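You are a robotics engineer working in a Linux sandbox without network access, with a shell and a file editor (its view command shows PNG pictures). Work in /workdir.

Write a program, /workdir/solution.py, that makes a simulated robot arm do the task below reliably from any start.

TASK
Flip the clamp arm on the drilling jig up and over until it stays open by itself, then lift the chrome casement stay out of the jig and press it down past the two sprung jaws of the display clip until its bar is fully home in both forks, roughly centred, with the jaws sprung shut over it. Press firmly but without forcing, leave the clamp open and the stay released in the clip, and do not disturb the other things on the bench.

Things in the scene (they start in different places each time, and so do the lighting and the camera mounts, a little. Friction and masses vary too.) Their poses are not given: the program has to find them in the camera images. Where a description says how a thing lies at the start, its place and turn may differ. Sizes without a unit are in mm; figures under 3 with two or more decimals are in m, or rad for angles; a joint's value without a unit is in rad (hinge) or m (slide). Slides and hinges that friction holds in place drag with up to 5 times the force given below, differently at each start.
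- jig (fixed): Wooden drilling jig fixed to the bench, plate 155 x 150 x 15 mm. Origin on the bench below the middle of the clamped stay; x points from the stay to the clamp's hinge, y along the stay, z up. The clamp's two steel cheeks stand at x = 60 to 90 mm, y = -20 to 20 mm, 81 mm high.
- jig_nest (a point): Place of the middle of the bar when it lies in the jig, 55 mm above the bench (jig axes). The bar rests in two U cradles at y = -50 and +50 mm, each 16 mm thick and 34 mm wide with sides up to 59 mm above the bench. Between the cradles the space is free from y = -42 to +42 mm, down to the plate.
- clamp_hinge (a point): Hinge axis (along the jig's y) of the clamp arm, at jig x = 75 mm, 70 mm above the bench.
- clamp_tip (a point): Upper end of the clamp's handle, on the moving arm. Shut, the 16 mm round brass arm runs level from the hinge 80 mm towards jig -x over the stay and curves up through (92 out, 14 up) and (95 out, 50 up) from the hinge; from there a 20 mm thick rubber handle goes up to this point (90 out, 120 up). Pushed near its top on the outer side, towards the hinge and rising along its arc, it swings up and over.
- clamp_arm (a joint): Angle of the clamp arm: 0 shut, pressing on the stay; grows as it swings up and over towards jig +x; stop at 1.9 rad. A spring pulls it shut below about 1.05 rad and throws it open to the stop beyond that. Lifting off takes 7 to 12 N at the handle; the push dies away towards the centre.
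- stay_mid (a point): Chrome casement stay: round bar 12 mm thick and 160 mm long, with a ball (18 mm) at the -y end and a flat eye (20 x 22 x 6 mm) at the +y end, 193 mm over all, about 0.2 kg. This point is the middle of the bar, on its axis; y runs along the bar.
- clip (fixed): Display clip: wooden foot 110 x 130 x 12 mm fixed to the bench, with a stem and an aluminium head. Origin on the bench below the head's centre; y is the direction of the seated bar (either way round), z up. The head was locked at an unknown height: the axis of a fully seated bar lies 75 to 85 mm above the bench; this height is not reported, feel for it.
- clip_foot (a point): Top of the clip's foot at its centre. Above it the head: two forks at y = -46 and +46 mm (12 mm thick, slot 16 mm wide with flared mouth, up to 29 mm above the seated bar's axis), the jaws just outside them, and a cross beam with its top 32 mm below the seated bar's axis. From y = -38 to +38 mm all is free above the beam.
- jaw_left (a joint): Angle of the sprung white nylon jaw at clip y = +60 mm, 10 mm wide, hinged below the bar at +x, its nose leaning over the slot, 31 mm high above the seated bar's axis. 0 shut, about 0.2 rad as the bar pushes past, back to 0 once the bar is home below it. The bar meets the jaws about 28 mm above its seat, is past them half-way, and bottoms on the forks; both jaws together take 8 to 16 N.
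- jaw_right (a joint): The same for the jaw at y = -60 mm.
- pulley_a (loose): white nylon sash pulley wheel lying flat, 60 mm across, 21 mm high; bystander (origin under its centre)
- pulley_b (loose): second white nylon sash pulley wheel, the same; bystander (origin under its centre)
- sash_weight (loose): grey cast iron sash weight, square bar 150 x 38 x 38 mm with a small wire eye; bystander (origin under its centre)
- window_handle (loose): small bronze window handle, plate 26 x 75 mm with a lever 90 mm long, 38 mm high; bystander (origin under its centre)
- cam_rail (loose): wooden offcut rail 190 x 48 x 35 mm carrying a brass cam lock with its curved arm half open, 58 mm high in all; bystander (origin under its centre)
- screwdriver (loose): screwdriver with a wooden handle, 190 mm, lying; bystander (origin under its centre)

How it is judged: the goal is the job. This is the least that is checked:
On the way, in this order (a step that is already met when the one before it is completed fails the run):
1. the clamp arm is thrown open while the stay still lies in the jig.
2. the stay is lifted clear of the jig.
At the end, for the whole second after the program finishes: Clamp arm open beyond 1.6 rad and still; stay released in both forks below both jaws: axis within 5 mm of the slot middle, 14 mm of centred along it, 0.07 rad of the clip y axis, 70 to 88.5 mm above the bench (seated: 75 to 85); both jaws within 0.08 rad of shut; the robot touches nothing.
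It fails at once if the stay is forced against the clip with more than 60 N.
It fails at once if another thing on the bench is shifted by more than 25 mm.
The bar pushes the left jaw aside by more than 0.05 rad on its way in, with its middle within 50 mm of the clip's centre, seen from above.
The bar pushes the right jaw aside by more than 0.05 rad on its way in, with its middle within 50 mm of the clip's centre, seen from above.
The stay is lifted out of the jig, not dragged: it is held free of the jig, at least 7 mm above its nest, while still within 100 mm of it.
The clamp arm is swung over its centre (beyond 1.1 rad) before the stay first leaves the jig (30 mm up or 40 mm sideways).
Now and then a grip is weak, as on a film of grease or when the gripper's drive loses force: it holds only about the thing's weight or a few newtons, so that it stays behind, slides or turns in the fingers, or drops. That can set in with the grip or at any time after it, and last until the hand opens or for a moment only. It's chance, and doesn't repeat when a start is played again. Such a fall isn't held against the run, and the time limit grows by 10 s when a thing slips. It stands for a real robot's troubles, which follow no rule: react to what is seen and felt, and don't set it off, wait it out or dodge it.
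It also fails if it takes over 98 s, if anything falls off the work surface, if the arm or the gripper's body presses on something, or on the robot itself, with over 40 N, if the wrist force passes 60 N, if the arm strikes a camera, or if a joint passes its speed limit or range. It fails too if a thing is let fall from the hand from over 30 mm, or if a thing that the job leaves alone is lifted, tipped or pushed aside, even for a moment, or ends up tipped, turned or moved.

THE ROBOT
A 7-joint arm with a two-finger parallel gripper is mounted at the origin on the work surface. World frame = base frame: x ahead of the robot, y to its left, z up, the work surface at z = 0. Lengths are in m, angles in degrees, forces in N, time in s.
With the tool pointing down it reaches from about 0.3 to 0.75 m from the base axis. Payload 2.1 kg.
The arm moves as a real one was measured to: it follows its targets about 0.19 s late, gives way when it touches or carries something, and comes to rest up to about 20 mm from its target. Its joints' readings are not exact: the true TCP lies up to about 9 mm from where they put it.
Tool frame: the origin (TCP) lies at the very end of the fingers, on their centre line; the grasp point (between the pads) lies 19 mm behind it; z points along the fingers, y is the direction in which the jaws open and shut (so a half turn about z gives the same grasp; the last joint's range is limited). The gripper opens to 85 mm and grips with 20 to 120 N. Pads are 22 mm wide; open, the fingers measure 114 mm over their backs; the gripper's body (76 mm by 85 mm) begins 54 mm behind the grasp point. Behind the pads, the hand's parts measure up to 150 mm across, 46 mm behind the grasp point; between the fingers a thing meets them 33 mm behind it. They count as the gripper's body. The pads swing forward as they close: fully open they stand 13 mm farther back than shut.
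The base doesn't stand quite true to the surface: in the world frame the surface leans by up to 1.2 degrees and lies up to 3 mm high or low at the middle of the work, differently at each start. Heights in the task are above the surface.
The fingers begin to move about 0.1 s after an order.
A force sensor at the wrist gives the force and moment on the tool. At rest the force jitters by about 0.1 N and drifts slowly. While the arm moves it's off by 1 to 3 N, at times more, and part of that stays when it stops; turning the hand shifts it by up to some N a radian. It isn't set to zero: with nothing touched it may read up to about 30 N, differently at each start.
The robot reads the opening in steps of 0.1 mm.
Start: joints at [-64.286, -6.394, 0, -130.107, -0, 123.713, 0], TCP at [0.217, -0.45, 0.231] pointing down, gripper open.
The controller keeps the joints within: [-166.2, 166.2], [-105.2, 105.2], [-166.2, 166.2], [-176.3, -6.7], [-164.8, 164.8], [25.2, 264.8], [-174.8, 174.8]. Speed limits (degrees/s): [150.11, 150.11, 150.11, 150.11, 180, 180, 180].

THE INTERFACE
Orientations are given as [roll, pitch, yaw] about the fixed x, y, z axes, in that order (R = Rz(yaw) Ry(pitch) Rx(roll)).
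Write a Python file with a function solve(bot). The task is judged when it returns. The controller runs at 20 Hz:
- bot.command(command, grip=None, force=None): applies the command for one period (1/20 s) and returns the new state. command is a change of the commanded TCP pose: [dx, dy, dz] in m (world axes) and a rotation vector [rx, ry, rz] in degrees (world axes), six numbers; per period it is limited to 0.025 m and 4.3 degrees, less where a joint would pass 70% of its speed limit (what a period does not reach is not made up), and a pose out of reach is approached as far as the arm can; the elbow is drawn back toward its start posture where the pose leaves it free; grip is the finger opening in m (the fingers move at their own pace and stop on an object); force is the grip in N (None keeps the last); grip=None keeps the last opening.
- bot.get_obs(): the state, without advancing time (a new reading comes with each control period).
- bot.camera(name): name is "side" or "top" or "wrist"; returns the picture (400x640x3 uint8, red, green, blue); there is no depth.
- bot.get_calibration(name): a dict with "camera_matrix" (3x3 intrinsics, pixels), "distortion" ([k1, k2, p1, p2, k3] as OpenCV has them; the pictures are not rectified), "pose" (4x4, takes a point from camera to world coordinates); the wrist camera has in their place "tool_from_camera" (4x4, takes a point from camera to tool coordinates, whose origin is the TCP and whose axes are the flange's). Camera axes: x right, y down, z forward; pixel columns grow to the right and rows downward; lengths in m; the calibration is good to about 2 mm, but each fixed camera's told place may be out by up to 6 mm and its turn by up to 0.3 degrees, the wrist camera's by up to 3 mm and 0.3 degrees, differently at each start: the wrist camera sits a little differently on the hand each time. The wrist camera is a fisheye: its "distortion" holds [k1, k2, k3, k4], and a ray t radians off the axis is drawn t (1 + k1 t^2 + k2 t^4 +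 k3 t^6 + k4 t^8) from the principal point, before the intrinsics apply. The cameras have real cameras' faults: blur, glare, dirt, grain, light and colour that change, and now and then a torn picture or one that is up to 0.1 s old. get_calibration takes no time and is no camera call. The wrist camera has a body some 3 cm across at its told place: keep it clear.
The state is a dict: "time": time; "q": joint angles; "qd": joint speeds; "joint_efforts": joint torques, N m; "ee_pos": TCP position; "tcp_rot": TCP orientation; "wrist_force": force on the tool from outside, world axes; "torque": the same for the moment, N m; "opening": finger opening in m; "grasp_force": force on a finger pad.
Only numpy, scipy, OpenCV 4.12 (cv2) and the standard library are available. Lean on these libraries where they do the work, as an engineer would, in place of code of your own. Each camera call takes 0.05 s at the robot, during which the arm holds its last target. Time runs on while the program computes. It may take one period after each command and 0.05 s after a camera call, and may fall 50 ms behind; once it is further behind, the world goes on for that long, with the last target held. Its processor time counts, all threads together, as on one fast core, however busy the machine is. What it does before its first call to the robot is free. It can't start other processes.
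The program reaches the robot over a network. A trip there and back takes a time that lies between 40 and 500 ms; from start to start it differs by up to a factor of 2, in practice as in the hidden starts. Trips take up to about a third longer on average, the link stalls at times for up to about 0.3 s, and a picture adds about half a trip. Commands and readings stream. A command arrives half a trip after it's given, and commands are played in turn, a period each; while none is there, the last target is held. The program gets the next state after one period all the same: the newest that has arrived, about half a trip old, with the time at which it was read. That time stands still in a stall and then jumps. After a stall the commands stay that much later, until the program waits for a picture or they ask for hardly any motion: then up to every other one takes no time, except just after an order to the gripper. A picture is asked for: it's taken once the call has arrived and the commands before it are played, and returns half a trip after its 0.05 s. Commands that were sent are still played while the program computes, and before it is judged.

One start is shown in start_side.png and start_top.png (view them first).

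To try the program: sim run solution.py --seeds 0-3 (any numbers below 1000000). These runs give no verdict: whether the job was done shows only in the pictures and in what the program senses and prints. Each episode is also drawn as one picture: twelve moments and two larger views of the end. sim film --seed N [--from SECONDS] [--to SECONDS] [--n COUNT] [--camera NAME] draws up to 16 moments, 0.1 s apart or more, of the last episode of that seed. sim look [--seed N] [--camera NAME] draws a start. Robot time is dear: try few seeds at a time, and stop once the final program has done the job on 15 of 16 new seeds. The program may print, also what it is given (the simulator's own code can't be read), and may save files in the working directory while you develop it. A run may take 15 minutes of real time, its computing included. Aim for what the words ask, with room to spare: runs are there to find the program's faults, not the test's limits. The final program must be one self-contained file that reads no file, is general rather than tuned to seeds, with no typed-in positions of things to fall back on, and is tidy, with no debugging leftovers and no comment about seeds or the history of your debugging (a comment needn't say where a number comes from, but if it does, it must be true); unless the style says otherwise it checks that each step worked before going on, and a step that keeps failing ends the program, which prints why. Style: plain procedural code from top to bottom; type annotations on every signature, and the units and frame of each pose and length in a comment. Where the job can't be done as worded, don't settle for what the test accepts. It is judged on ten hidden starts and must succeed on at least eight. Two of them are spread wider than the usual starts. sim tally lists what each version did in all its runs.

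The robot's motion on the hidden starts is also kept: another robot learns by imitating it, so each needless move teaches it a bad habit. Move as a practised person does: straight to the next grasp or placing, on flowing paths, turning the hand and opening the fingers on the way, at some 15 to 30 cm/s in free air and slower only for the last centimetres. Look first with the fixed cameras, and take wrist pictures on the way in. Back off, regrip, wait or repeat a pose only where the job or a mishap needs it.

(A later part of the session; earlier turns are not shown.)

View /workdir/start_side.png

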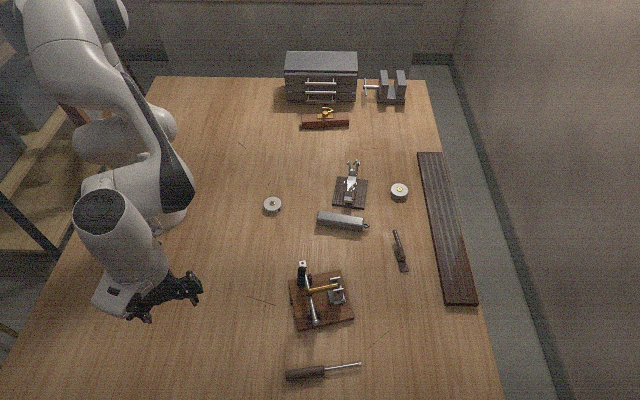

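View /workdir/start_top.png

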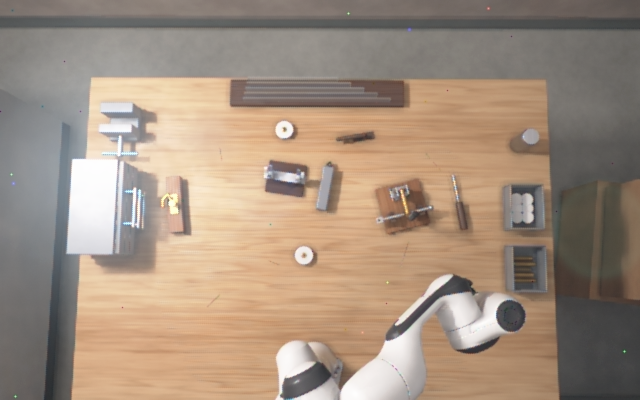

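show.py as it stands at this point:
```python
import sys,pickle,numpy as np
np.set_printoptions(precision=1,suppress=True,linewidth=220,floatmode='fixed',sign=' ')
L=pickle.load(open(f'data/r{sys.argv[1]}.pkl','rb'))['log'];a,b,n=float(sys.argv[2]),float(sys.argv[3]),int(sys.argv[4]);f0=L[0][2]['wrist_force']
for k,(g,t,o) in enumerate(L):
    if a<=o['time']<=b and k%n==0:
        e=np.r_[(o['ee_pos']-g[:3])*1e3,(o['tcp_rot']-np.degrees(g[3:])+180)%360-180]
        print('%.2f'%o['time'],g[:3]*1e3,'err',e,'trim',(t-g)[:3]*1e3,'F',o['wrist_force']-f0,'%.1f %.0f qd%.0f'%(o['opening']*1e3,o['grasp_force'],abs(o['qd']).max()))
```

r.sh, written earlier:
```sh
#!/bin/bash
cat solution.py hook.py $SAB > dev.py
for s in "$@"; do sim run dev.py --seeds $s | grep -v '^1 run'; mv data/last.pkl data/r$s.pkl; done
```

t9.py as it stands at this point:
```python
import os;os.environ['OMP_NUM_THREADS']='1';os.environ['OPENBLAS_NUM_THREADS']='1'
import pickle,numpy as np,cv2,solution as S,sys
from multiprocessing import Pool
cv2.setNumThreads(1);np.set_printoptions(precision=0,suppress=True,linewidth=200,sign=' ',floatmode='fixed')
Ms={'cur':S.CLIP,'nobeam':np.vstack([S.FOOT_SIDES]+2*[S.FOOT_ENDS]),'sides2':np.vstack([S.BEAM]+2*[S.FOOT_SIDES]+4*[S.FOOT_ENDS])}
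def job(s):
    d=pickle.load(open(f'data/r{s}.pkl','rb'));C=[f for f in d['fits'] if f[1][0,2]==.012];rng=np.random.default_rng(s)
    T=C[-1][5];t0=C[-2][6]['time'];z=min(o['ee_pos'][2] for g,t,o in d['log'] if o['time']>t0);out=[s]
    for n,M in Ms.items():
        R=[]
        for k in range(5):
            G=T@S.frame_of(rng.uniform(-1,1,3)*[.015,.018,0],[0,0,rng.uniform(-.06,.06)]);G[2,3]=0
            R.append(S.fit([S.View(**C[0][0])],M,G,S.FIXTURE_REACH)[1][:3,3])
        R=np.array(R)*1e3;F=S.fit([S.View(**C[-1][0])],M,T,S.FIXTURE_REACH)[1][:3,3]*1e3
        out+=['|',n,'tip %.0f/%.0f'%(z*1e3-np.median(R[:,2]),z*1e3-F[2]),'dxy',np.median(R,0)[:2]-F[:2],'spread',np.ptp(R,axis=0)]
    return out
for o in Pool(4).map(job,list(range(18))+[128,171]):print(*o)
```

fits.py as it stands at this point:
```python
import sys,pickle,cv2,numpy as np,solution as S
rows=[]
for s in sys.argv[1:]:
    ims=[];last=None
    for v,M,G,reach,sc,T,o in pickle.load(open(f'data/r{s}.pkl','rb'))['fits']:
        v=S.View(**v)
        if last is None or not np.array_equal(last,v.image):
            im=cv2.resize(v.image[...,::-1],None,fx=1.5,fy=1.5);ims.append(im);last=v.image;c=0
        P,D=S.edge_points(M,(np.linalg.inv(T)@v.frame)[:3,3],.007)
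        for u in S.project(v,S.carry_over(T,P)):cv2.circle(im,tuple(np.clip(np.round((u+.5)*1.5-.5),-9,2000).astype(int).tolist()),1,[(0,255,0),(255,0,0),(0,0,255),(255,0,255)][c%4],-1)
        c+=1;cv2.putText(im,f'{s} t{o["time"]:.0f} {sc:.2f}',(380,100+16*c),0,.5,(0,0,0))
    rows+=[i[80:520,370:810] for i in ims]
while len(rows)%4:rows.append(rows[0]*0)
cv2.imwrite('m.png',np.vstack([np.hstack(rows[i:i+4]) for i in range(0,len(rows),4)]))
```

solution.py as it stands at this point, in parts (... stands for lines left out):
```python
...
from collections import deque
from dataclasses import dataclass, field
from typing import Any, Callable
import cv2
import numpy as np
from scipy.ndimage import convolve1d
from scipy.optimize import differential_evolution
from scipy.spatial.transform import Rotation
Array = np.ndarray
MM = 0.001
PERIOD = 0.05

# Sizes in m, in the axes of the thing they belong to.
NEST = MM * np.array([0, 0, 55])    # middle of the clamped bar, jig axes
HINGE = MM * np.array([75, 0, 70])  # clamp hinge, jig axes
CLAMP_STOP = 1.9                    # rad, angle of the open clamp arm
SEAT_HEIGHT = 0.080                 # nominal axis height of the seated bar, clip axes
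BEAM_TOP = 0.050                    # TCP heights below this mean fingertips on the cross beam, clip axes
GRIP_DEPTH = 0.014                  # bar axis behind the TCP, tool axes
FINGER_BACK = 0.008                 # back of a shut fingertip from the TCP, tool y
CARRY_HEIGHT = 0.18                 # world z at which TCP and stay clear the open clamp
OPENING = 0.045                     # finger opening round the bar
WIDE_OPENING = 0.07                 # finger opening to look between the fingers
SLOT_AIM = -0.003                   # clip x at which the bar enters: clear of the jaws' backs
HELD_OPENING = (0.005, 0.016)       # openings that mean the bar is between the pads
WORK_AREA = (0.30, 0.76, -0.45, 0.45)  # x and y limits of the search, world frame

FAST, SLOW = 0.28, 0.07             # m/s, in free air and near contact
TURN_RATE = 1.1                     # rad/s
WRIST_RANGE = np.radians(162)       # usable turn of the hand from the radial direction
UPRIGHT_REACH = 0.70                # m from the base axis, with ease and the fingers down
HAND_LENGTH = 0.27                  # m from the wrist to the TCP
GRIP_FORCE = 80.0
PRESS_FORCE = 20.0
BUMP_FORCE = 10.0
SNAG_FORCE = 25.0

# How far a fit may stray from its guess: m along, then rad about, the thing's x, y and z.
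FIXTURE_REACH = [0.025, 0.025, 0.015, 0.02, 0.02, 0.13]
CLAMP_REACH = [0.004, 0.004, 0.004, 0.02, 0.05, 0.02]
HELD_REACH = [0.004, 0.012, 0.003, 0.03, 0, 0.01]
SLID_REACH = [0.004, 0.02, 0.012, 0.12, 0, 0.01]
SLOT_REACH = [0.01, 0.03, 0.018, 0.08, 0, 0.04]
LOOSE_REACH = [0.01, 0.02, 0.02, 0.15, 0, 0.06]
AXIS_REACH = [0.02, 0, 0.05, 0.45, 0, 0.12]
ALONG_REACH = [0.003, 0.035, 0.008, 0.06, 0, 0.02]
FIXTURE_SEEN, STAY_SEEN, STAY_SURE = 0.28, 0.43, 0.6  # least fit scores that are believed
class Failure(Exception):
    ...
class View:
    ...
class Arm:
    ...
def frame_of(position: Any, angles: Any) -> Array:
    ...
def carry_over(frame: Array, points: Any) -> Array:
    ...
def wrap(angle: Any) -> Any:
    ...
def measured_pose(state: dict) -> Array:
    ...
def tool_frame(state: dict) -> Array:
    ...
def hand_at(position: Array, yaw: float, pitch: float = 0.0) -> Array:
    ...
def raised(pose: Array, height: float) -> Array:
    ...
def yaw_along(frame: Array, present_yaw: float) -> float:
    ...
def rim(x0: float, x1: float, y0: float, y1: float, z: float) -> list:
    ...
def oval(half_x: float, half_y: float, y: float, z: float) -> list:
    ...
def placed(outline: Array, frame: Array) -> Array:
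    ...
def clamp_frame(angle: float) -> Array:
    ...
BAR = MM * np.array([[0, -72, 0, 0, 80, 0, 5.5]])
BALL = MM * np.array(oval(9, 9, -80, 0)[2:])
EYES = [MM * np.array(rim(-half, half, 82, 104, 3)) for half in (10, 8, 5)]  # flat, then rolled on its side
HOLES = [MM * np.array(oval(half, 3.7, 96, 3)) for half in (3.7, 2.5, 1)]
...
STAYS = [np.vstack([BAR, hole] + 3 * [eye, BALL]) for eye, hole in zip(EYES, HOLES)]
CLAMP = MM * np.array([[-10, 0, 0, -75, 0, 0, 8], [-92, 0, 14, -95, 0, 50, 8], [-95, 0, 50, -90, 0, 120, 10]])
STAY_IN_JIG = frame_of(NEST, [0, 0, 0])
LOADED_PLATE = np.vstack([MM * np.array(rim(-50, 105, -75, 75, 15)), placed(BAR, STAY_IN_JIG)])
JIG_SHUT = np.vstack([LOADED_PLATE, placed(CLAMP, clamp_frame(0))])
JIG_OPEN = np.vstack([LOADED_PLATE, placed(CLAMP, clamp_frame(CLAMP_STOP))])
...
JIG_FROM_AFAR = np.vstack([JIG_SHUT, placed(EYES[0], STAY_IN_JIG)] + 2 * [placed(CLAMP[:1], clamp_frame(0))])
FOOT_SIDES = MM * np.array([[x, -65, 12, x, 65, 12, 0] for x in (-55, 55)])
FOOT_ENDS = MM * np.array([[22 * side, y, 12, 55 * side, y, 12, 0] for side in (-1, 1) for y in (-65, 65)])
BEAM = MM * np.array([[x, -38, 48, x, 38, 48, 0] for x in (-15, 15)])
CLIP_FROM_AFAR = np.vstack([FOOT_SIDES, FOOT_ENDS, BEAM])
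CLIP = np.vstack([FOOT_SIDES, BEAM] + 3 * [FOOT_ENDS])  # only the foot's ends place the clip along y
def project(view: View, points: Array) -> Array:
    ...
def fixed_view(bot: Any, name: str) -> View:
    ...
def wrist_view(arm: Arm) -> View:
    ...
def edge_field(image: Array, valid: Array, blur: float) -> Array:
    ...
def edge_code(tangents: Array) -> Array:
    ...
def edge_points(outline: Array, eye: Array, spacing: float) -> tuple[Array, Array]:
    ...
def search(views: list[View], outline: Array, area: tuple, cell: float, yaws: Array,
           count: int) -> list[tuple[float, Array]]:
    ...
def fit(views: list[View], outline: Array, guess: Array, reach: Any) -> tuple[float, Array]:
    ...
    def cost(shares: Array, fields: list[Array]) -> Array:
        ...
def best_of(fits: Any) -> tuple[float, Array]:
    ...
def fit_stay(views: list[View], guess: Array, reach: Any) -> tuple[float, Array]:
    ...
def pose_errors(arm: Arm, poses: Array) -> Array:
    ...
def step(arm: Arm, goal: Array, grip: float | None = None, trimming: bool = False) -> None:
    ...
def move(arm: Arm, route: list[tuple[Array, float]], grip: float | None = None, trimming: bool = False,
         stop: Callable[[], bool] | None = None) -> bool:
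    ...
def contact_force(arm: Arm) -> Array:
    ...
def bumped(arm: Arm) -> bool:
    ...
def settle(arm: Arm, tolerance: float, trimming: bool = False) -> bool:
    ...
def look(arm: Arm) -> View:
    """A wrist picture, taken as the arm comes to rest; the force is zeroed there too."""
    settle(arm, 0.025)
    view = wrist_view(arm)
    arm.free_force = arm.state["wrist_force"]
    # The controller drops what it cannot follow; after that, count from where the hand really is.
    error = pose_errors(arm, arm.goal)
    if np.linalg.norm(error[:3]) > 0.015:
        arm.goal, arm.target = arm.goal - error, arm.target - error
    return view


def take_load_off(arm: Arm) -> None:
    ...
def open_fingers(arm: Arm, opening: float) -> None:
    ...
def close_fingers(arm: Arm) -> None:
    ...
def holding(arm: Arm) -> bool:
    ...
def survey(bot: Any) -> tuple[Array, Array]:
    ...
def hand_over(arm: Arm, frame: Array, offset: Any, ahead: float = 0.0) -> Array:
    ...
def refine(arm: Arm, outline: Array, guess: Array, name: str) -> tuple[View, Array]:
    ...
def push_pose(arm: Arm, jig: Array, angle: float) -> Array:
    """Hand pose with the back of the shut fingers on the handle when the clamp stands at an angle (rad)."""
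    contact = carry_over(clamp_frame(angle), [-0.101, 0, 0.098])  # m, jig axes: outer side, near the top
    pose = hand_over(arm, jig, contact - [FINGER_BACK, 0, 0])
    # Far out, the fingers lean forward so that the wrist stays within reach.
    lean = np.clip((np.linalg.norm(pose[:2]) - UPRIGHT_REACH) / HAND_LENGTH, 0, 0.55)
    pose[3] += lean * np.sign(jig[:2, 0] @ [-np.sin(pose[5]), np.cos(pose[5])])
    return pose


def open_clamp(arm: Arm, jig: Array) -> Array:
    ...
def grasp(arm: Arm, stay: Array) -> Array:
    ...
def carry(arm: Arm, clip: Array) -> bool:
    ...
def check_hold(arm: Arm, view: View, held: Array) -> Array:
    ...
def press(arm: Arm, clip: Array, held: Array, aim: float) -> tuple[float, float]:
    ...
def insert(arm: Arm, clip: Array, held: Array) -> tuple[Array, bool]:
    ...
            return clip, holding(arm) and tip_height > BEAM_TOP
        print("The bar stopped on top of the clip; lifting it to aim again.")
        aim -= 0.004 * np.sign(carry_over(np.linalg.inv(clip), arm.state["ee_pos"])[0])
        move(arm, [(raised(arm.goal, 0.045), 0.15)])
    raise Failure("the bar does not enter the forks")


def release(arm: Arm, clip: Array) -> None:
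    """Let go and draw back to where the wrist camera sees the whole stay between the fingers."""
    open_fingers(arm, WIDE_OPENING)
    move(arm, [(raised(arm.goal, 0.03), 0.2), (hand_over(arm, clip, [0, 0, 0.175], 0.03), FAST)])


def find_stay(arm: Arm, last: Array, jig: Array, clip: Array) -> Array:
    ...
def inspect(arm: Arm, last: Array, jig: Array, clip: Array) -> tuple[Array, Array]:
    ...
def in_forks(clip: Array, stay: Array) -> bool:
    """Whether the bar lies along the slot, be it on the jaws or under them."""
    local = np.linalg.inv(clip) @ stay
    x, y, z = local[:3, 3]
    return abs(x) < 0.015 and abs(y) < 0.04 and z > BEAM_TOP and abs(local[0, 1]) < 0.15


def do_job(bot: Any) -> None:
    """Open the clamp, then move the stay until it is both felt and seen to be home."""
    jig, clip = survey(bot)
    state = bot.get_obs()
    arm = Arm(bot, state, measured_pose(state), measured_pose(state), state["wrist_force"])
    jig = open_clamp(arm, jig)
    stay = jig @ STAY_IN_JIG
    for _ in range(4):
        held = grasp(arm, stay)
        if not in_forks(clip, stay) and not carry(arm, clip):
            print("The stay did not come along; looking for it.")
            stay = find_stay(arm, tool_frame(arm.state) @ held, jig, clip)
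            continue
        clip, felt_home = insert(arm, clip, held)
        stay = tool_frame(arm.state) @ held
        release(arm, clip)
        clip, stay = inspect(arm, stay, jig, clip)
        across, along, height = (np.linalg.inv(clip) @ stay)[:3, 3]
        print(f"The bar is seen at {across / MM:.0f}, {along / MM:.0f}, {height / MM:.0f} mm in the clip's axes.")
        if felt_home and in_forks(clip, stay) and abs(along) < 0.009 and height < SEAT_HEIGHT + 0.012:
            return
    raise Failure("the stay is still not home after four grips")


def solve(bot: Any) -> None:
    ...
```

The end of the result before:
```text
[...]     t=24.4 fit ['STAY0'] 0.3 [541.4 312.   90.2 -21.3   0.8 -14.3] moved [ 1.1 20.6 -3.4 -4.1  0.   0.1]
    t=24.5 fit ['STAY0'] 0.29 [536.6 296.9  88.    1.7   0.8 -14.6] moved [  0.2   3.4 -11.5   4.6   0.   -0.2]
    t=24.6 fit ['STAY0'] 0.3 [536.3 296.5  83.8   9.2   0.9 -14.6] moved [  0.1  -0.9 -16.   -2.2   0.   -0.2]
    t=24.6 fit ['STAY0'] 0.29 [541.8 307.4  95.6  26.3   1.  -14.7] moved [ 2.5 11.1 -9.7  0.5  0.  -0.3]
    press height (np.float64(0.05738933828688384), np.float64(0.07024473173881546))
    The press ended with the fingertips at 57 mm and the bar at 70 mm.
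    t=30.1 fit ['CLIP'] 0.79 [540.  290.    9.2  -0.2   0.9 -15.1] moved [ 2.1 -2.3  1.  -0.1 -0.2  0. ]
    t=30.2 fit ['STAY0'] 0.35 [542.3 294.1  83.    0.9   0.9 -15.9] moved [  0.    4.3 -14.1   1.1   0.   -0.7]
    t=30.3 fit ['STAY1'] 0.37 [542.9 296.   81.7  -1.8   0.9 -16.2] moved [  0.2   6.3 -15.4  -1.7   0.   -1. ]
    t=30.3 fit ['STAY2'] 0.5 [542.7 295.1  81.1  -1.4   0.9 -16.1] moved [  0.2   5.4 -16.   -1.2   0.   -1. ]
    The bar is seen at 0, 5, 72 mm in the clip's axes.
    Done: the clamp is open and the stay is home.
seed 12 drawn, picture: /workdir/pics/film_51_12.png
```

```bash
cd /workdir; sed -i "s/t0=C\[-2\]\[6\]\['time'\]/t0=[c[6]['time'] for c in C if c[6]['opening']<.02][-1]/" t9.py; python3 t9.py
```

```text
0 | cur tip 73/71 dxy [ 2.  1.] spread [ 0.  0.  1.] | nobeam tip 71/71 dxy [ 3.  0.] spread [ 0.  0.  0.] | sides2 tip 72/71 dxy [ 3.  0.] spread [ 0.  0.  0.]
1 | cur tip 63/65 dxy [ 6. -3.] spread [ 0.  0.  0.] | nobeam tip 65/66 dxy [ 6. -3.] spread [ 0.  0.  1.] | sides2 tip 64/66 dxy [ 6. -3.] spread [ 0.  0.  1.]
2 | cur tip 70/72 dxy [ 5. -0.] spread [ 0.  0.  0.] | nobeam tip 69/72 dxy [ 5. -0.] spread [ 0.  0.  0.] | sides2 tip 69/72 dxy [ 5. -0.] spread [ 0.  0.  0.]
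3 | cur tip 72/72 dxy [ 1. -6.] spread [ 0.  0.  0.] | nobeam tip 72/72 dxy [ 1. -6.] spread [ 0.  0.  0.] | sides2 tip 72/73 dxy [ 1. -6.] spread [ 0.  0.  0.]
4 | cur tip 63/66 dxy [ 5.  2.] spread [ 0.  0.  0.] | nobeam tip 64/67 dxy [ 5.  2.] spread [ 0.  0.  0.] | sides2 tip 64/66 dxy [ 5.  2.] spread [ 0.  0.  0.]
5 | cur tip 72/68 dxy [ 4. -5.] spread [ 0.  0.  0.] | nobeam tip 71/68 dxy [ 4. -5.] spread [ 0.  0.  1.] | sides2 tip 72/67 dxy [ 4. -5.] spread [ 0.  0.  0.]
6 | cur tip 50/52 dxy [ 5. -1.] spread [ 0.  0.  1.] | nobeam tip 47/53 dxy [ 4. -0.] spread [ 0.  0.  0.] | sides2 tip 47/54 dxy [ 5. -0.] spread [ 0.  0.  1.]
7 | cur tip 68/68 dxy [ 6.  0.] spread [ 0.  0.  0.] | nobeam tip 68/68 dxy [ 6.  0.] spread [ 0.  0.  0.] | sides2 tip 67/68 dxy [ 6.  0.] spread [ 0.  0.  0.]
8 | cur tip 64/66 dxy [ 4. -1.] spread [ 0.  0.  1.] | nobeam tip 62/66 dxy [ 4. -1.] spread [ 0.  0.  0.] | sides2 tip 62/66 dxy [ 4. -1.] spread [ 0.  0.  1.]
9 | cur tip 56/65 dxy [-2.  2.] spread [ 0.  0.  1.] | nobeam tip 56/65 dxy [-3.  2.] spread [ 0.  0.  0.] | sides2 tip 55/65 dxy [-3.  2.] spread [ 0.  0.  0.]
10 | cur tip 72/72 dxy [ 2.  2.] spread [ 0.  0.  1.] | nobeam tip 71/72 dxy [ 2.  3.] spread [ 0.  0.  0.] | sides2 tip 71/72 dxy [ 2.  3.] spread [ 0.  0.  0.]
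11 | cur tip 80/78 dxy [ 0. -1.] spread [ 0.  0.  0.] | nobeam tip 80/78 dxy [ 1. -1.] spread [ 0.  0.  0.] | sides2 tip 79/78 dxy [ 1. -1.] spread [ 0.  0.  0.]
12 | cur tip 55/57 dxy [ 0.  3.] spread [ 0.  0.  0.] | nobeam tip 53/56 dxy [ 0.  2.] spread [ 0.  0.  0.] | sides2 tip 54/57 dxy [ 0.  3.] spread [ 0.  0.  1.]
13 | cur tip 67/65 dxy [ 0. -0.] spread [ 0.  0.  0.] | nobeam tip 67/65 dxy [ 0. -0.] spread [ 0.  0.  0.] | sides2 tip 67/65 dxy [ 0. -0.] spread [ 0.  0.  0.]
14 | cur tip 60/62 dxy [-1.  2.] spread [ 0.  0.  1.] | nobeam tip 60/62 dxy [-1.  2.] spread [ 0.  0.  0.] | sides2 tip 60/62 dxy [-1.  2.] spread [ 0.  0.  0.]
15 | cur tip 66/67 dxy [ 2.  4.] spread [ 0.  0.  1.] | nobeam tip 67/67 dxy [ 2.  4.] spread [ 0.  0.  1.] | sides2 tip 67/67 dxy [ 2.  4.] spread [ 0.  0.  1.]
16 | cur tip 69/69 dxy [ 1.  2.] spread [ 0.  0.  0.] | nobeam tip 56/69 dxy [-4.  1.] spread [ 0.  0.  0.] | sides2 tip 69/69 dxy [ 0.  2.] spread [ 0.  0.  1.]
17 | cur tip 74/69 dxy [ 1.  2.] spread [ 0.  0.  0.] | nobeam tip 74/70 dxy [ 1.  2.] spread [ 0.  0.  0.] | sides2 tip 74/70 dxy [ 1.  2.] spread [ 0.  0.  0.]
128 | cur tip 68/56 dxy [ 1.  2.] spread [ 0.  0.  0.] | nobeam tip 68/58 dxy [ 0.  2.] spread [ 0.  0.  0.] | sides2 tip 68/58 dxy [ 1.  2.] spread [ 0.  0.  0.]
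171 | cur tip 75/69 dxy [ 2.  3.] spread [ 0.  0.  0.] | nobeam tip 75/70 dxy [ 2.  2.] spread [ 0.  0.  0.] | sides2 tip 75/70 dxy [ 2.  3.] spread [ 0.  0.  0.]
```

```bash
cd /workdir; python3 - <<'E'
s=open('solution.py').read()
def rep(a,b):
    global s
    assert a in s,a
    s=s.replace(a,b)
rep("BEAM_TOP = 0.050 ","BEAM_TOP = 0.045 ")
rep("z > BEAM_TOP and","z > SEAT_HEIGHT - 0.025 and")
rep('''        if felt_home and in_forks(clip, stay) and abs(along) < 0.011''' if False else '''        if felt_home and in_forks(clip, stay) and abs(along) < 0.009 and height < SEAT_HEIGHT + 0.012:''',
'''        # A bar that still rests on the jaws lies high, and their noses hold it off towards -x.
        under_jaws = height + 2 * max(-across, 0) < SEAT_HEIGHT + 0.014
        if felt_home and under_jaws and in_forks(clip, stay) and abs(along) < 0.009:''')
rep("settle(arm, 0.025)","settle(arm, 0.03)");rep("> 0.015:\n        arm.goal,","> 0.025:\n        arm.goal,")
open('solution.py','w').write(s)
E
echo "SLOT_AIM=0.009" > sab_jam.py
cat > sab_false.py <<'E'
_press=press;_n=[0]
def press(*a):
    r=_press(*a);_n[0]+=1
    return r if _n[0]>1 else (r[0],.11)
E
SAB=sab_jam.py ./r.sh 3 | grep -v "CLAMP\|STAY"; SAB=sab_false.py ./r.sh 6 | grep -v "CLAMP\|STAY"; python3 show.py 6 22 28 4 | cut -c1-170
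```

```text
seed 3: ran (27.45 s, 1.43 s of it while the program computed)
  peaks (forces smoothed over 0.04 s; joint_speed as a share of its limit): {'wrist_N': 31.69, 'joint_speed': 0.28}
  printed:
    t=3.8 fit ['JIG_SHUT'] 0.61 [ 572.7 -244.2   -0.9   -0.9   -0.4    4.1] moved [-3.9 -5.8 -0.9 -0.9 -0.4 -1.9]
    t=8.6 fit ['JIG_OPEN'] 0.69 [ 574.9 -244.7   -4.9   -0.8   -1.     3.5] moved [ 2.1 -0.7 -4.   0.  -0.6 -0.6]
    t=14.7 fit ['CLIP'] 0.95 [592.5  84.   -4.5   0.1  -0.7 -13.3] moved [ 4.8 -1.  -4.5  0.1 -0.7 -1.3]
    The press ended with the fingertips at 103 mm and the bar at 114 mm.
    The bar stopped on top of the clip; lifting it to aim again.
    t=19.9 fit ['CLIP'] 0.83 [591.6  84.2  -4.3   0.2  -1.  -13.5] moved [-0.9 -0.1  0.2  0.1 -0.3 -0.2]
    The press ended with the fingertips at 70 mm and the bar at 81 mm.
    t=25.7 fit ['CLIP'] 0.9 [590.9  83.2  -3.3  -0.1  -1.2 -13.4] moved [-0.5 -1.1  1.1 -0.3 -0.2  0.2]
    The bar is seen at 7, 3, 66 mm in the clip's axes.
    Done: the clamp is open and the stay is home.
seed 3 drawn, picture: /workdir/pics/film_52_3.png
seed 6: ran (30.74 s, 1.34 s of it while the program computed)
  peaks (forces smoothed over 0.04 s; joint_speed as a share of its limit): {'wrist_N': 24.78, 'joint_speed': 0.3}
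  printed:
    t=6.1 fit ['JIG_SHUT'] 0.45 [481.3 255.2  17.1  -1.3  -0.3  -5.7] moved [ 5.5 -2.2 17.1 -1.3 -0.3  0.3]
    t=10.6 fit ['JIG_OPEN'] 0.56 [485.1 254.2   2.4  -0.7  -0.6  -5. ] moved [  3.9  -0.3 -14.8   0.6  -0.3   0.7]
    t=17.1 fit ['CLIP'] 0.62 [ 461.9 -160.8   12.8    0.2   -0.5   -7. ] moved [-1.3 -7.  12.8  0.2 -0.5 -1. ]
    The press ended with the fingertips at 48 mm and the bar at 110 mm.
    The bar stopped on top of the clip; lifting it to aim again.
    t=22.7 fit ['CLIP'] 0.6 [ 466.  -160.7   14.4    0.1   -0.7   -5.5] moved [ 4.1  0.6  1.5 -0.1 -0.2  1.5]
    The press ended with the fingertips at 46 mm and the bar at 62 mm.
    t=29.0 fit ['CLIP'] 0.76 [ 459.9 -162.7    6.8    0.    -0.5   -6.4] moved [-6.  -2.6 -7.5 -0.1  0.2 -0.9]
    The bar is seen at 2, -1, 75 mm in the clip's axes.
    Done: the clamp is open and the stay is home.
seed 6 drawn, picture: /workdir/pics/film_53_6.png
23.02 [ 457.7 -156.1  105.3] err [ 8.4 -1.1 -7.2  1.7  1.1  0.5] trim [ 5.3 -0.7 -0.1] F [-0.4  0.1 -1.3] 9.3 80 qd0
23.19 [ 457.3 -155.8   99.5] err [ 8.8 -1.5 -1.3  1.7  1.7 -0.4] trim [ 3.3 -0.5  0.2] F [-0.3 -0.1 -1.2] 9.3 80 qd0
23.42 [ 457.2 -155.6   86.7] err [ 8.4 -1.8 11.3  1.5  1.7 -0.5] trim [ 1.3 -0.2  0.4] F [-0.4 -0.1 -1.6] 9.3 80 qd5
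23.60 [ 457.2 -155.6   72.7] err [ 7.6 -1.7 24.9  1.3  1.1  0.1] trim [ 0.8 -0.1  0.5] F [ 0.1 -0.2 -1.0] 9.3 80 qd6
23.82 [ 457.2 -155.6   68.2] err [  2.1   0.2  22.2   0.2   0.8   0.5] trim [ 0.8 -0.1  0.5] F [-0.4  0.4 -1.3] 9.3 80 qd6
24.01 [ 457.2 -155.6   59.4] err [ 0.3  0.8 21.6 -0.2  0.7  0.3] trim [ 0.8 -0.1  0.5] F [-1.9  1.0  9.4] 9.3 81 qd5
24.23 [ 457.2 -155.6   54.3] err [ 0.6  0.7 26.4 -0.2  0.7  0.2] trim [ 0.8 -0.1  0.5] F [-3.0  1.0  9.6] 9.3 81 qd1
24.43 [ 457.2 -155.6   53.6] err [  1.3   0.2  25.8   0.0   0.6   0.2] trim [ 0.8 -0.1  0.5] F [-3.7  1.0 13.2] 9.3 81 qd5
24.61 [ 457.2 -155.6   51.2] err [ 2.1 -0.6 25.8  0.2  0.6  0.1] trim [ 0.8 -0.1  0.5] F [-2.7  1.1 11.3] 9.3 81 qd3
24.82 [ 457.2 -155.6   44.7] err [ 2.2 -0.5 22.5  0.1  0.5  0.0] trim [ 0.8 -0.1  0.5] F [ 2.1 -0.4 -1.1] 9.3 80 qd11
25.01 [ 457.2 -155.6   34.2] err [ 3.3 -0.3 26.8  0.2  0.4  0.1] trim [ 0.8 -0.1  0.5] F [-0.2  0.3  6.5] 9.3 81 qd0
25.22 [ 457.2 -155.6   34.2] err [ 3.4 -0.2 26.7  0.2  0.5  0.1] trim [ 0.8 -0.1  0.5] F [-1.8  0.8  9.9] 9.3 81 qd0
25.40 [ 457.2 -155.6   32.1] err [ 4.3 -0.5 28.6  0.4  0.4  0.1] trim [ 0.8 -0.1  0.5] F [-3.5  1.6 16.5] 9.3 82 qd3
25.62 [ 457.2 -155.6   29.3] err [ 4.9 -0.7 31.4  0.6  0.4  0.1] trim [ 0.8 -0.1  0.5] F [-3.7  1.5 16.9] 9.3 82 qd0
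25.82 [ 457.2 -155.6   26.5] err [ 5.6 -0.8 34.2  0.7  0.4  0.1] trim [ 0.8 -0.1  0.5] F [-4.3  1.7 19.2] 9.3 82 qd0
26.01 [ 457.2 -155.6   29.9] err [ 5.6 -0.8 30.7  0.7  0.4  0.1] trim [ 0.8 -0.1  0.5] F [-5.1  2.1 20.9] 9.3 82 qd0
26.15 [ 457.2 -155.6   46.9] err [ 5.6 -0.8 13.6  0.7  0.4  0.1] trim [ 0.8 -0.1  0.5] F [-6.0  2.3 22.9] 9.3 82 qd0
26.42 [ 457.2 -155.6   59.2] err [ 5.6 -0.8  1.4  0.8  0.4  0.1] trim [ 0.8 -0.1  0.5] F [-6.0  2.4 23.3] 9.3 82 qd0
26.62 [ 457.2 -155.6   60.1] err [ 5.7 -0.8  0.7  0.8  0.4  0.1] trim [ 0.8 -0.1  0.5] F [-4.1  1.7 12.8] 9.3 81 qd0
26.79 [ 457.2 -155.6   60.1] err [ 5.8 -0.9  0.9  0.8  0.3  0.2] trim [ 0.8 -0.1  0.5] F [-2.8  1.3  6.9] 9.3 81 qd0
27.01 [ 457.2 -155.6   60.1] err [ 5.5 -0.9  0.6  0.8  0.3  0.2] trim [ 0.8 -0.1  0.5] F [ 0.0  0.1  0.0] 18.9 0 qd1
27.22 [ 457.2 -155.7   64.8] err [ 5.2 -1.0 -4.2  0.7  0.3  0.2] trim [ 0.8 -0.1  0.5] F [-0.0 -0.2  0.2] 50.0 0 qd0
27.40 [ 457.6 -159.7   93.6] err [  4.8   3.1 -33.0   0.7   0.4   0.2] trim [ 0.8 -0.1  0.5] F [-0.1 -0.1  0.1] 69.9 0 qd0
27.57 [ 459.2 -174.2  142.4] err [  3.2  17.5 -81.9   0.7   0.5   0.2] trim [ 0.8 -0.1  0.5] F [ 0.1  0.0  0.3] 69.9 0 qd0
27.80 [ 460.7 -187.5  180.4] err [   0.6   30.6 -115.0    0.4    0.8    0.2] trim [ 0.8 -0.1  0.5] F [-0.2  0.4 -1.1] 69.9 0 qd18
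27.99 [ 461.1 -190.7  189.3] err [  2.9  26.8 -91.0  -0.1   0.9  -0.0] trim [ 0.8 -0.1  0.5] F [ 0.5 -0.9 -0.9] 69.9 0 qd40
```

```bash
cd /workdir; python3 - <<'E'
s=open('solution.py').read()
def rep(a,b):
    global s
    assert a in s,a
    s=s.replace(a,b)
def between(a,b,new):
    global s
    s=s[:s.index(a)]+new+s[s.index(b):]
rep("BEAM_TOP = 0.045 ","BEAM_TOP = 0.055 ");rep("TCP heights below this mean fingertips on the cross beam","a TCP above this is clear of the cross beam")
rep("PRESS_FORCE = 20.0\n","JAW_FORCE = 6.5                     # the jaws resist with more than this\nPRESS_FORCE = 20.0\n")
between("def press(","def release(",'''def press(arm: Arm, clip: Array, held: Array, aim: float) -> tuple[float, bool]:
    """Lower the bar at clip x = aim (m) until it stops, and take the load off.

    Returns the height (m, clip axes) at which it stopped, and whether it felt as if the bar took the load.
    """
    mouth = hand_over(arm, clip, [aim, 0, SEAT_HEIGHT + 0.04])
    mouth[4] = np.arctan(-held[2, 1] / held[0, 1])  # levels a bar that has turned in the fingers
    to_bar = Rotation.from_euler("xyz", mouth[3:]).apply(held[:3, 3])  # m, world axes
    mouth[:3] -= to_bar
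    lined_up = raised(mouth, min(0.02, arm.goal[2] - mouth[2]))
    move(arm, [(lined_up, 0.15), (raised(lined_up, -0.05), SLOW)], trimming=True,
         stop=lambda: arm.goal[2] < lined_up[2] - 0.02)

    # The arm is a spring, softer with reach: a bounded lead (m) of the target bounds the force.
    lead = np.clip(0.1 * np.sum(mouth[:2] ** 2), 0.026, 0.05)
    heights, forces = [], []  # of the TCP, world z
    for _ in range(160):
        heights.append(arm.state["ee_pos"][2])
        forces.append(contact_force(arm)[2])
        drop = np.clip(arm.target[2] - heights[-1] + lead, 0, SLOW * PERIOD)
        stopped = drop < MM and np.ptp(heights[-7:]) < 0.6 * MM
        if not holding(arm) or (stopped and forces[-1] > PRESS_FORCE):
            break
        if stopped:
            lead = min(lead + 0.7 * MM, 0.07)
        step(arm, raised(arm.goal, -drop), trimming=heights[-1] > mouth[2] + 0.005)
    take_load_off(arm)

    # Fingers that slide past the bar feel no jaws on the way and end up on the cross beam.
    bottom = heights[-1] - clip[2, 3]
    felt_jaws = any(force > JAW_FORCE and height > heights[-1] + 0.008 for height, force in zip(heights, forces))
    return bottom + to_bar[2], holding(arm) and (felt_jaws or bottom > BEAM_TOP)


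def insert(arm: Arm, clip: Array, held: Array) -> tuple[Array, bool]:
    """Line the bar up by sight and press it in; returns the clip's frame and whether the bar felt home."""
    aim = SLOT_AIM
    for _ in range(3):
        view, clip = refine(arm, CLIP, clip, "clip")
        if not holding(arm):
            return clip, False
        held = check_hold(arm, view, held)
        height, felt_home = press(arm, clip, held, aim)
        if height < SEAT_HEIGHT + 0.02 or not holding(arm):
            return clip, felt_home
        print("The bar stopped on top of the clip; lifting it to aim again.")
        aim -= 0.004 * np.sign(carry_over(np.linalg.inv(clip), arm.state["ee_pos"])[0])
        move(arm, [(raised(arm.goal, 0.045), 0.15)])
    raise Failure("the bar does not enter the forks")


''')
rep("[-0.101, 0, 0.098]","[-0.101, 0, 0.095]")
open('solution.py','w').write(s)
E
cat > t10.py <<'E'
import pickle,numpy as np,solution as S
np.set_printoptions(precision=1,suppress=True,linewidth=200)
for s in list(range(18))+[128,171]:
    d=pickle.load(open(f'data/r{s}.pkl','rb'));C=[f for f in d['fits'] if f[1][0,2]==.012]
    T=[c[6] for c in C];L=[o for g,t,o in d['log'] if T[0]['time']<o['time']<T[1]['time']]
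    out=''
    if len(L)>20:
        z=np.array([o['ee_pos'][2] for o in L]);F=np.array([o['wrist_force'][2] for o in L])-T[0]['wrist_force'][2];i=z.argmin()
        out='jaw force %.1f n=%d'%(F[:i][z[:i]>z[i]+.008].max(),(F[:i][z[:i]>z[i]+.008]>6.5).sum())
    v=S.View(**d['fits'][0][0]);G=d['fits'][0][2];R=[]
    for z0 in(-.01,0,.01):
        sc,X=S.fit([v],S.JIG_SHUT,G@S.frame_of([0,0,z0],[0,0,0]),S.FIXTURE_REACH);R.append('%.2f z%.0f'%(sc,X[2,3]*1e3))
    print(s,out,R,'open z %.0f'%(d['fits'][1][5][2,3]*1e3))
E
python3 t10.py; python3 fits.py 6 3
```

View /workdir/m.png

```text
0 jaw force 14.4 n=21 ['0.57 z3', '0.57 z7', '0.57 z14'] open z 13
1 jaw force 14.5 n=16 ['0.60 z-5', '0.60 z-5', '0.59 z-3'] open z -6
2 jaw force 17.2 n=22 ['0.54 z8', '0.55 z9', '0.55 z9'] open z 2
3 jaw force 1.0 n=0 ['0.61 z-2', '0.61 z-1', '0.60 z-1'] open z -5
4 jaw force 13.9 n=14 ['0.51 z-1', '0.51 z-0', '0.51 z1'] open z -6
5  ['0.55 z-6', '0.55 z-4', '0.53 z-2'] open z -6
6 jaw force 15.6 n=12 ['0.45 z2', '0.45 z17', '0.46 z18'] open z 2
7 jaw force 14.6 n=12 ['0.62 z1', '0.62 z2', '0.62 z3'] open z -2
8 jaw force 14.1 n=25 ['0.48 z2', '0.49 z5', '0.49 z6'] open z -3
9 jaw force 4.7 n=0 ['0.45 z-5', '0.45 z-2', '0.43 z3'] open z -4
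10 jaw force 10.3 n=10 ['0.53 z-2', '0.54 z-1', '0.53 z1'] open z -4
11 jaw force 15.3 n=14 ['0.57 z-1', '0.57 z0', '0.57 z3'] open z -8
12 jaw force 4.5 n=0 ['0.50 z-2', '0.49 z-0', '0.48 z4'] open z -1
13 jaw force 11.3 n=4 ['0.52 z-6', '0.51 z-3', '0.50 z1'] open z -6
14 jaw force 15.2 n=10 ['0.45 z-1', '0.46 z1', '0.45 z3'] open z -2
15 jaw force 11.1 n=9 ['0.46 z8', '0.47 z9', '0.48 z10'] open z 4
16 jaw force 15.1 n=9 ['0.48 z3', '0.49 z4', '0.48 z7'] open z 1
17 jaw force 7.7 n=4 ['0.51 z10', '0.52 z11', '0.53 z16'] open z 7
128 jaw force 16.1 n=10 ['0.52 z-4', '0.51 z-2', '0.51 z0'] open z -7
171 jaw force 9.9 n=8 ['0.42 z4', '0.43 z4', '0.43 z5'] open z -3
```

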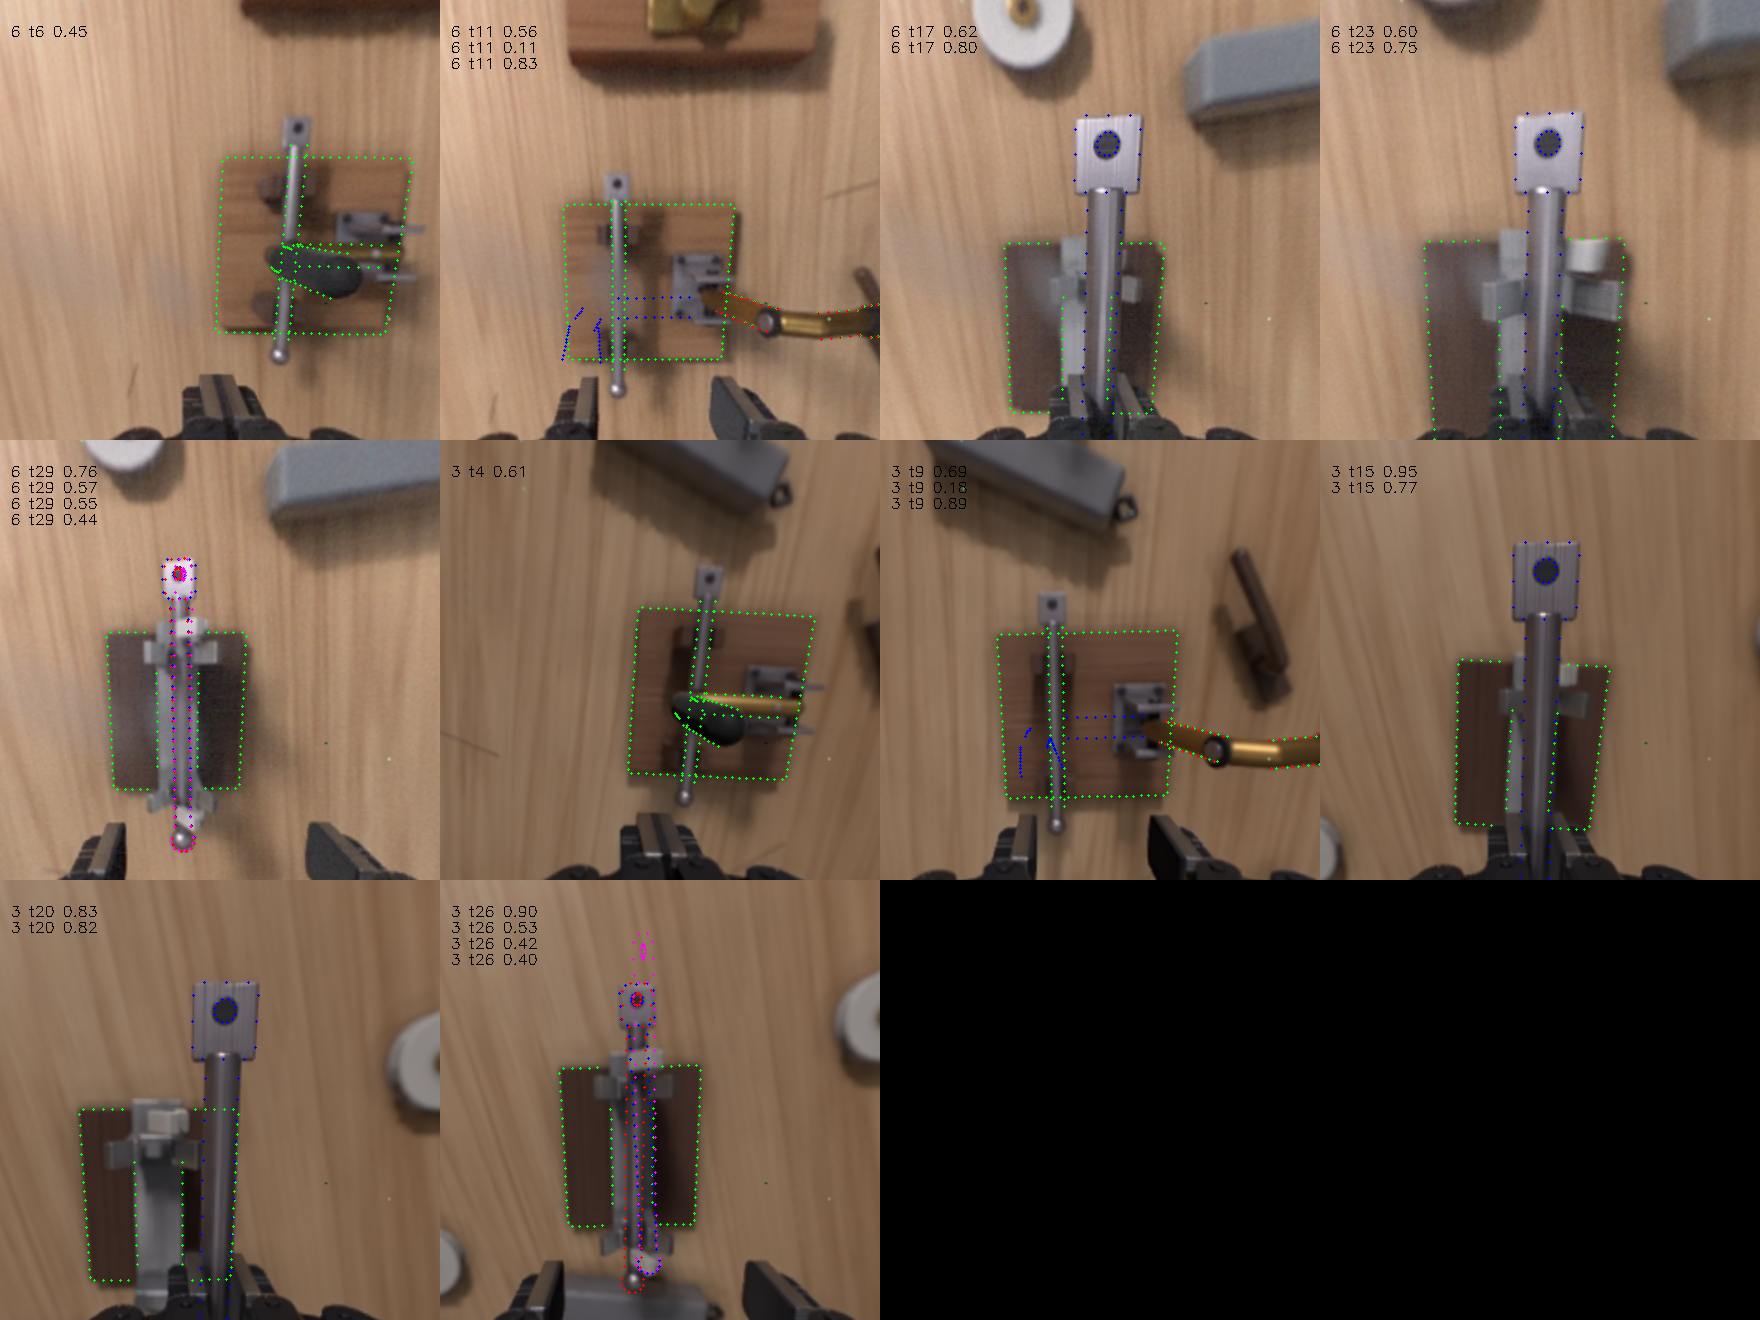

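```bash
cd /workdir; cat > t11.py <<'E'
import os;os.environ['OMP_NUM_THREADS']='1';os.environ['OPENBLAS_NUM_THREADS']='1'
import pickle,numpy as np,solution as S,cv2
from multiprocessing import Pool
cv2.setNumThreads(1)
ends=S.placed(np.vstack([S.EYES[0],S.BALL]),S.STAY_IN_JIG)
def job(s):
    d=pickle.load(open(f'data/r{s}.pkl','rb'));out=[s]
    for k in(0,1,2):
        for i,M in((0,S.JIG_SHUT),(1,S.JIG_OPEN)):
            v=S.View(**d['fits'][i][0]);G=d['fits'][0][2];R=[]
            for z0 in(-.01,0,.01):
                sc,X=S.fit([v],np.vstack([M]+k*[ends]),G@S.frame_of([0,0,z0],[0,0,0]),S.FIXTURE_REACH);R.append('%3.0f'%(X[2,3]*1e3))
            out+=['%.2f'%sc,*R,' ']
        out+=['|']
    return out
for o in Pool(4).map(job,list(range(18))+[128,171]):print(*o)
E
python3 t11.py
```

```text
0 0.57   3   7  14   0.68  -1   0   1   | 0.56   4   4   7   0.66  -1  -0   2   | 0.56   3   4   5   0.64  -1  -1   0   |
1 0.59  -5  -5  -3   0.73  -7  -6  -6   | 0.57  -5  -4  -4   0.72  -6  -6  -6   | 0.56  -5  -4  -4   0.71  -6  -6  -6   |
2 0.55   8   9   9   0.65  -4   2   4   | 0.52   7   8   8   0.61  -3  -2   3   | 0.50   6   7   7   0.59  -4   2   2   |
3 0.60  -2  -1  -1   0.67  -5  -5  -4   | 0.57  -2  -2  -1   0.63  -5  -5  -4   | 0.55  -3  -2  -2   0.61  -4  -4  -3   |
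4 0.51  -1  -0   1   0.64  -7  -6  -6   | 0.50  -2  -1  -0   0.63  -6  -6  -6   | 0.50  -2  -2  -0   0.62  -6  -6  -5   |
5 0.53  -6  -4  -2   0.32  -5  11  10   | 0.52  -7  -6  -3   0.31  -6  10  12   | 0.52  -6  -5  -5   0.31  -6  -5  12   |
6 0.46   2  17  18   0.56  -2  -0   1   | 0.44   2  16  16   0.52  -1  -0   1   | 0.42  12  15  16   0.49  -2  -1   1   |
7 0.62   1   2   3   0.68  -2  -1  -1   | 0.59   1   1   1   0.65  -2  -1  -1   | 0.57  -1  -0   1   0.63  -2  -1  -1   |
8 0.49   2   5   6   0.63  -5  -4  -3   | 0.47   2   5   6   0.61  -5  -4  -3   | 0.46   4   4   5   0.59  -9  -5  -4   |
9 0.43  -5  -2   3   0.56  -5  -4  -3   | 0.44  -6  -5  -1   0.55  -5  -5  -4   | 0.45  -7  -6  -4   0.54  -6  -5  -4   |
10 0.53  -2  -1   1   0.62  -5  -5  -4   | 0.52  -3  -2  -0   0.61  -5  -4  -3   | 0.51  -3  -2  -2   0.60  -4  -3  -2   |
11 0.57  -1   0   3   0.69  -8  -8  -8   | 0.54  -2  -0  -0   0.66  -9  -8  -8   | 0.52  -4  -1  -1   0.65  -9  -9  -9   |
12 0.48  -2  -0   4   0.56   0   2   8   | 0.46  -3  -2   1   0.54   2   7   8   | 0.43  -3  -2   1   0.53   7   7  13   |
13 0.50  -6  -3   1   0.63  -1  -1  -1   | 0.49  -9  -7  -3   0.59  -2  -1  -0   | 0.50 -11  -8  -6   0.60  -1  -1  -0   |
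14 0.45  -1   1   3   0.49  -3  -1   7   | 0.44  -2  -1   1   0.49  -2  -1   1   | 0.44  -2  -2  -1   0.49  -2  -0   1   |
15 0.48   8   9  10   0.59   2   2   4   | 0.48   8   8   8   0.59   1   2   2   | 0.49   6   7   8   0.60   2   2   3   |
16 0.48   3   4   7   0.60   0   1   2   | 0.46  -1   0   5   0.55  -0   1   2   | 0.45  -4  -2  -0   0.52  -2  -1   1   |
17 0.53  10  11  16   0.62  -0   1   3   | 0.50  10  10  11   0.59  -0   6   7   | 0.47   8  10  10   0.58   4   4   6   |
128 0.51  -4  -2   0   0.66  -7  -7  -6   | 0.50  -5  -4  -2   0.65  -6  -5  -5   | 0.50  -5  -4  -3   0.64  -6  -5  -5   |
171 0.43   4   4   5   0.48 -10  -5  -5   | 0.40   3   3   4   0.46 -10  -5  -3   | 0.39   2   3   4   0.45  -5  -4  -4   |
```

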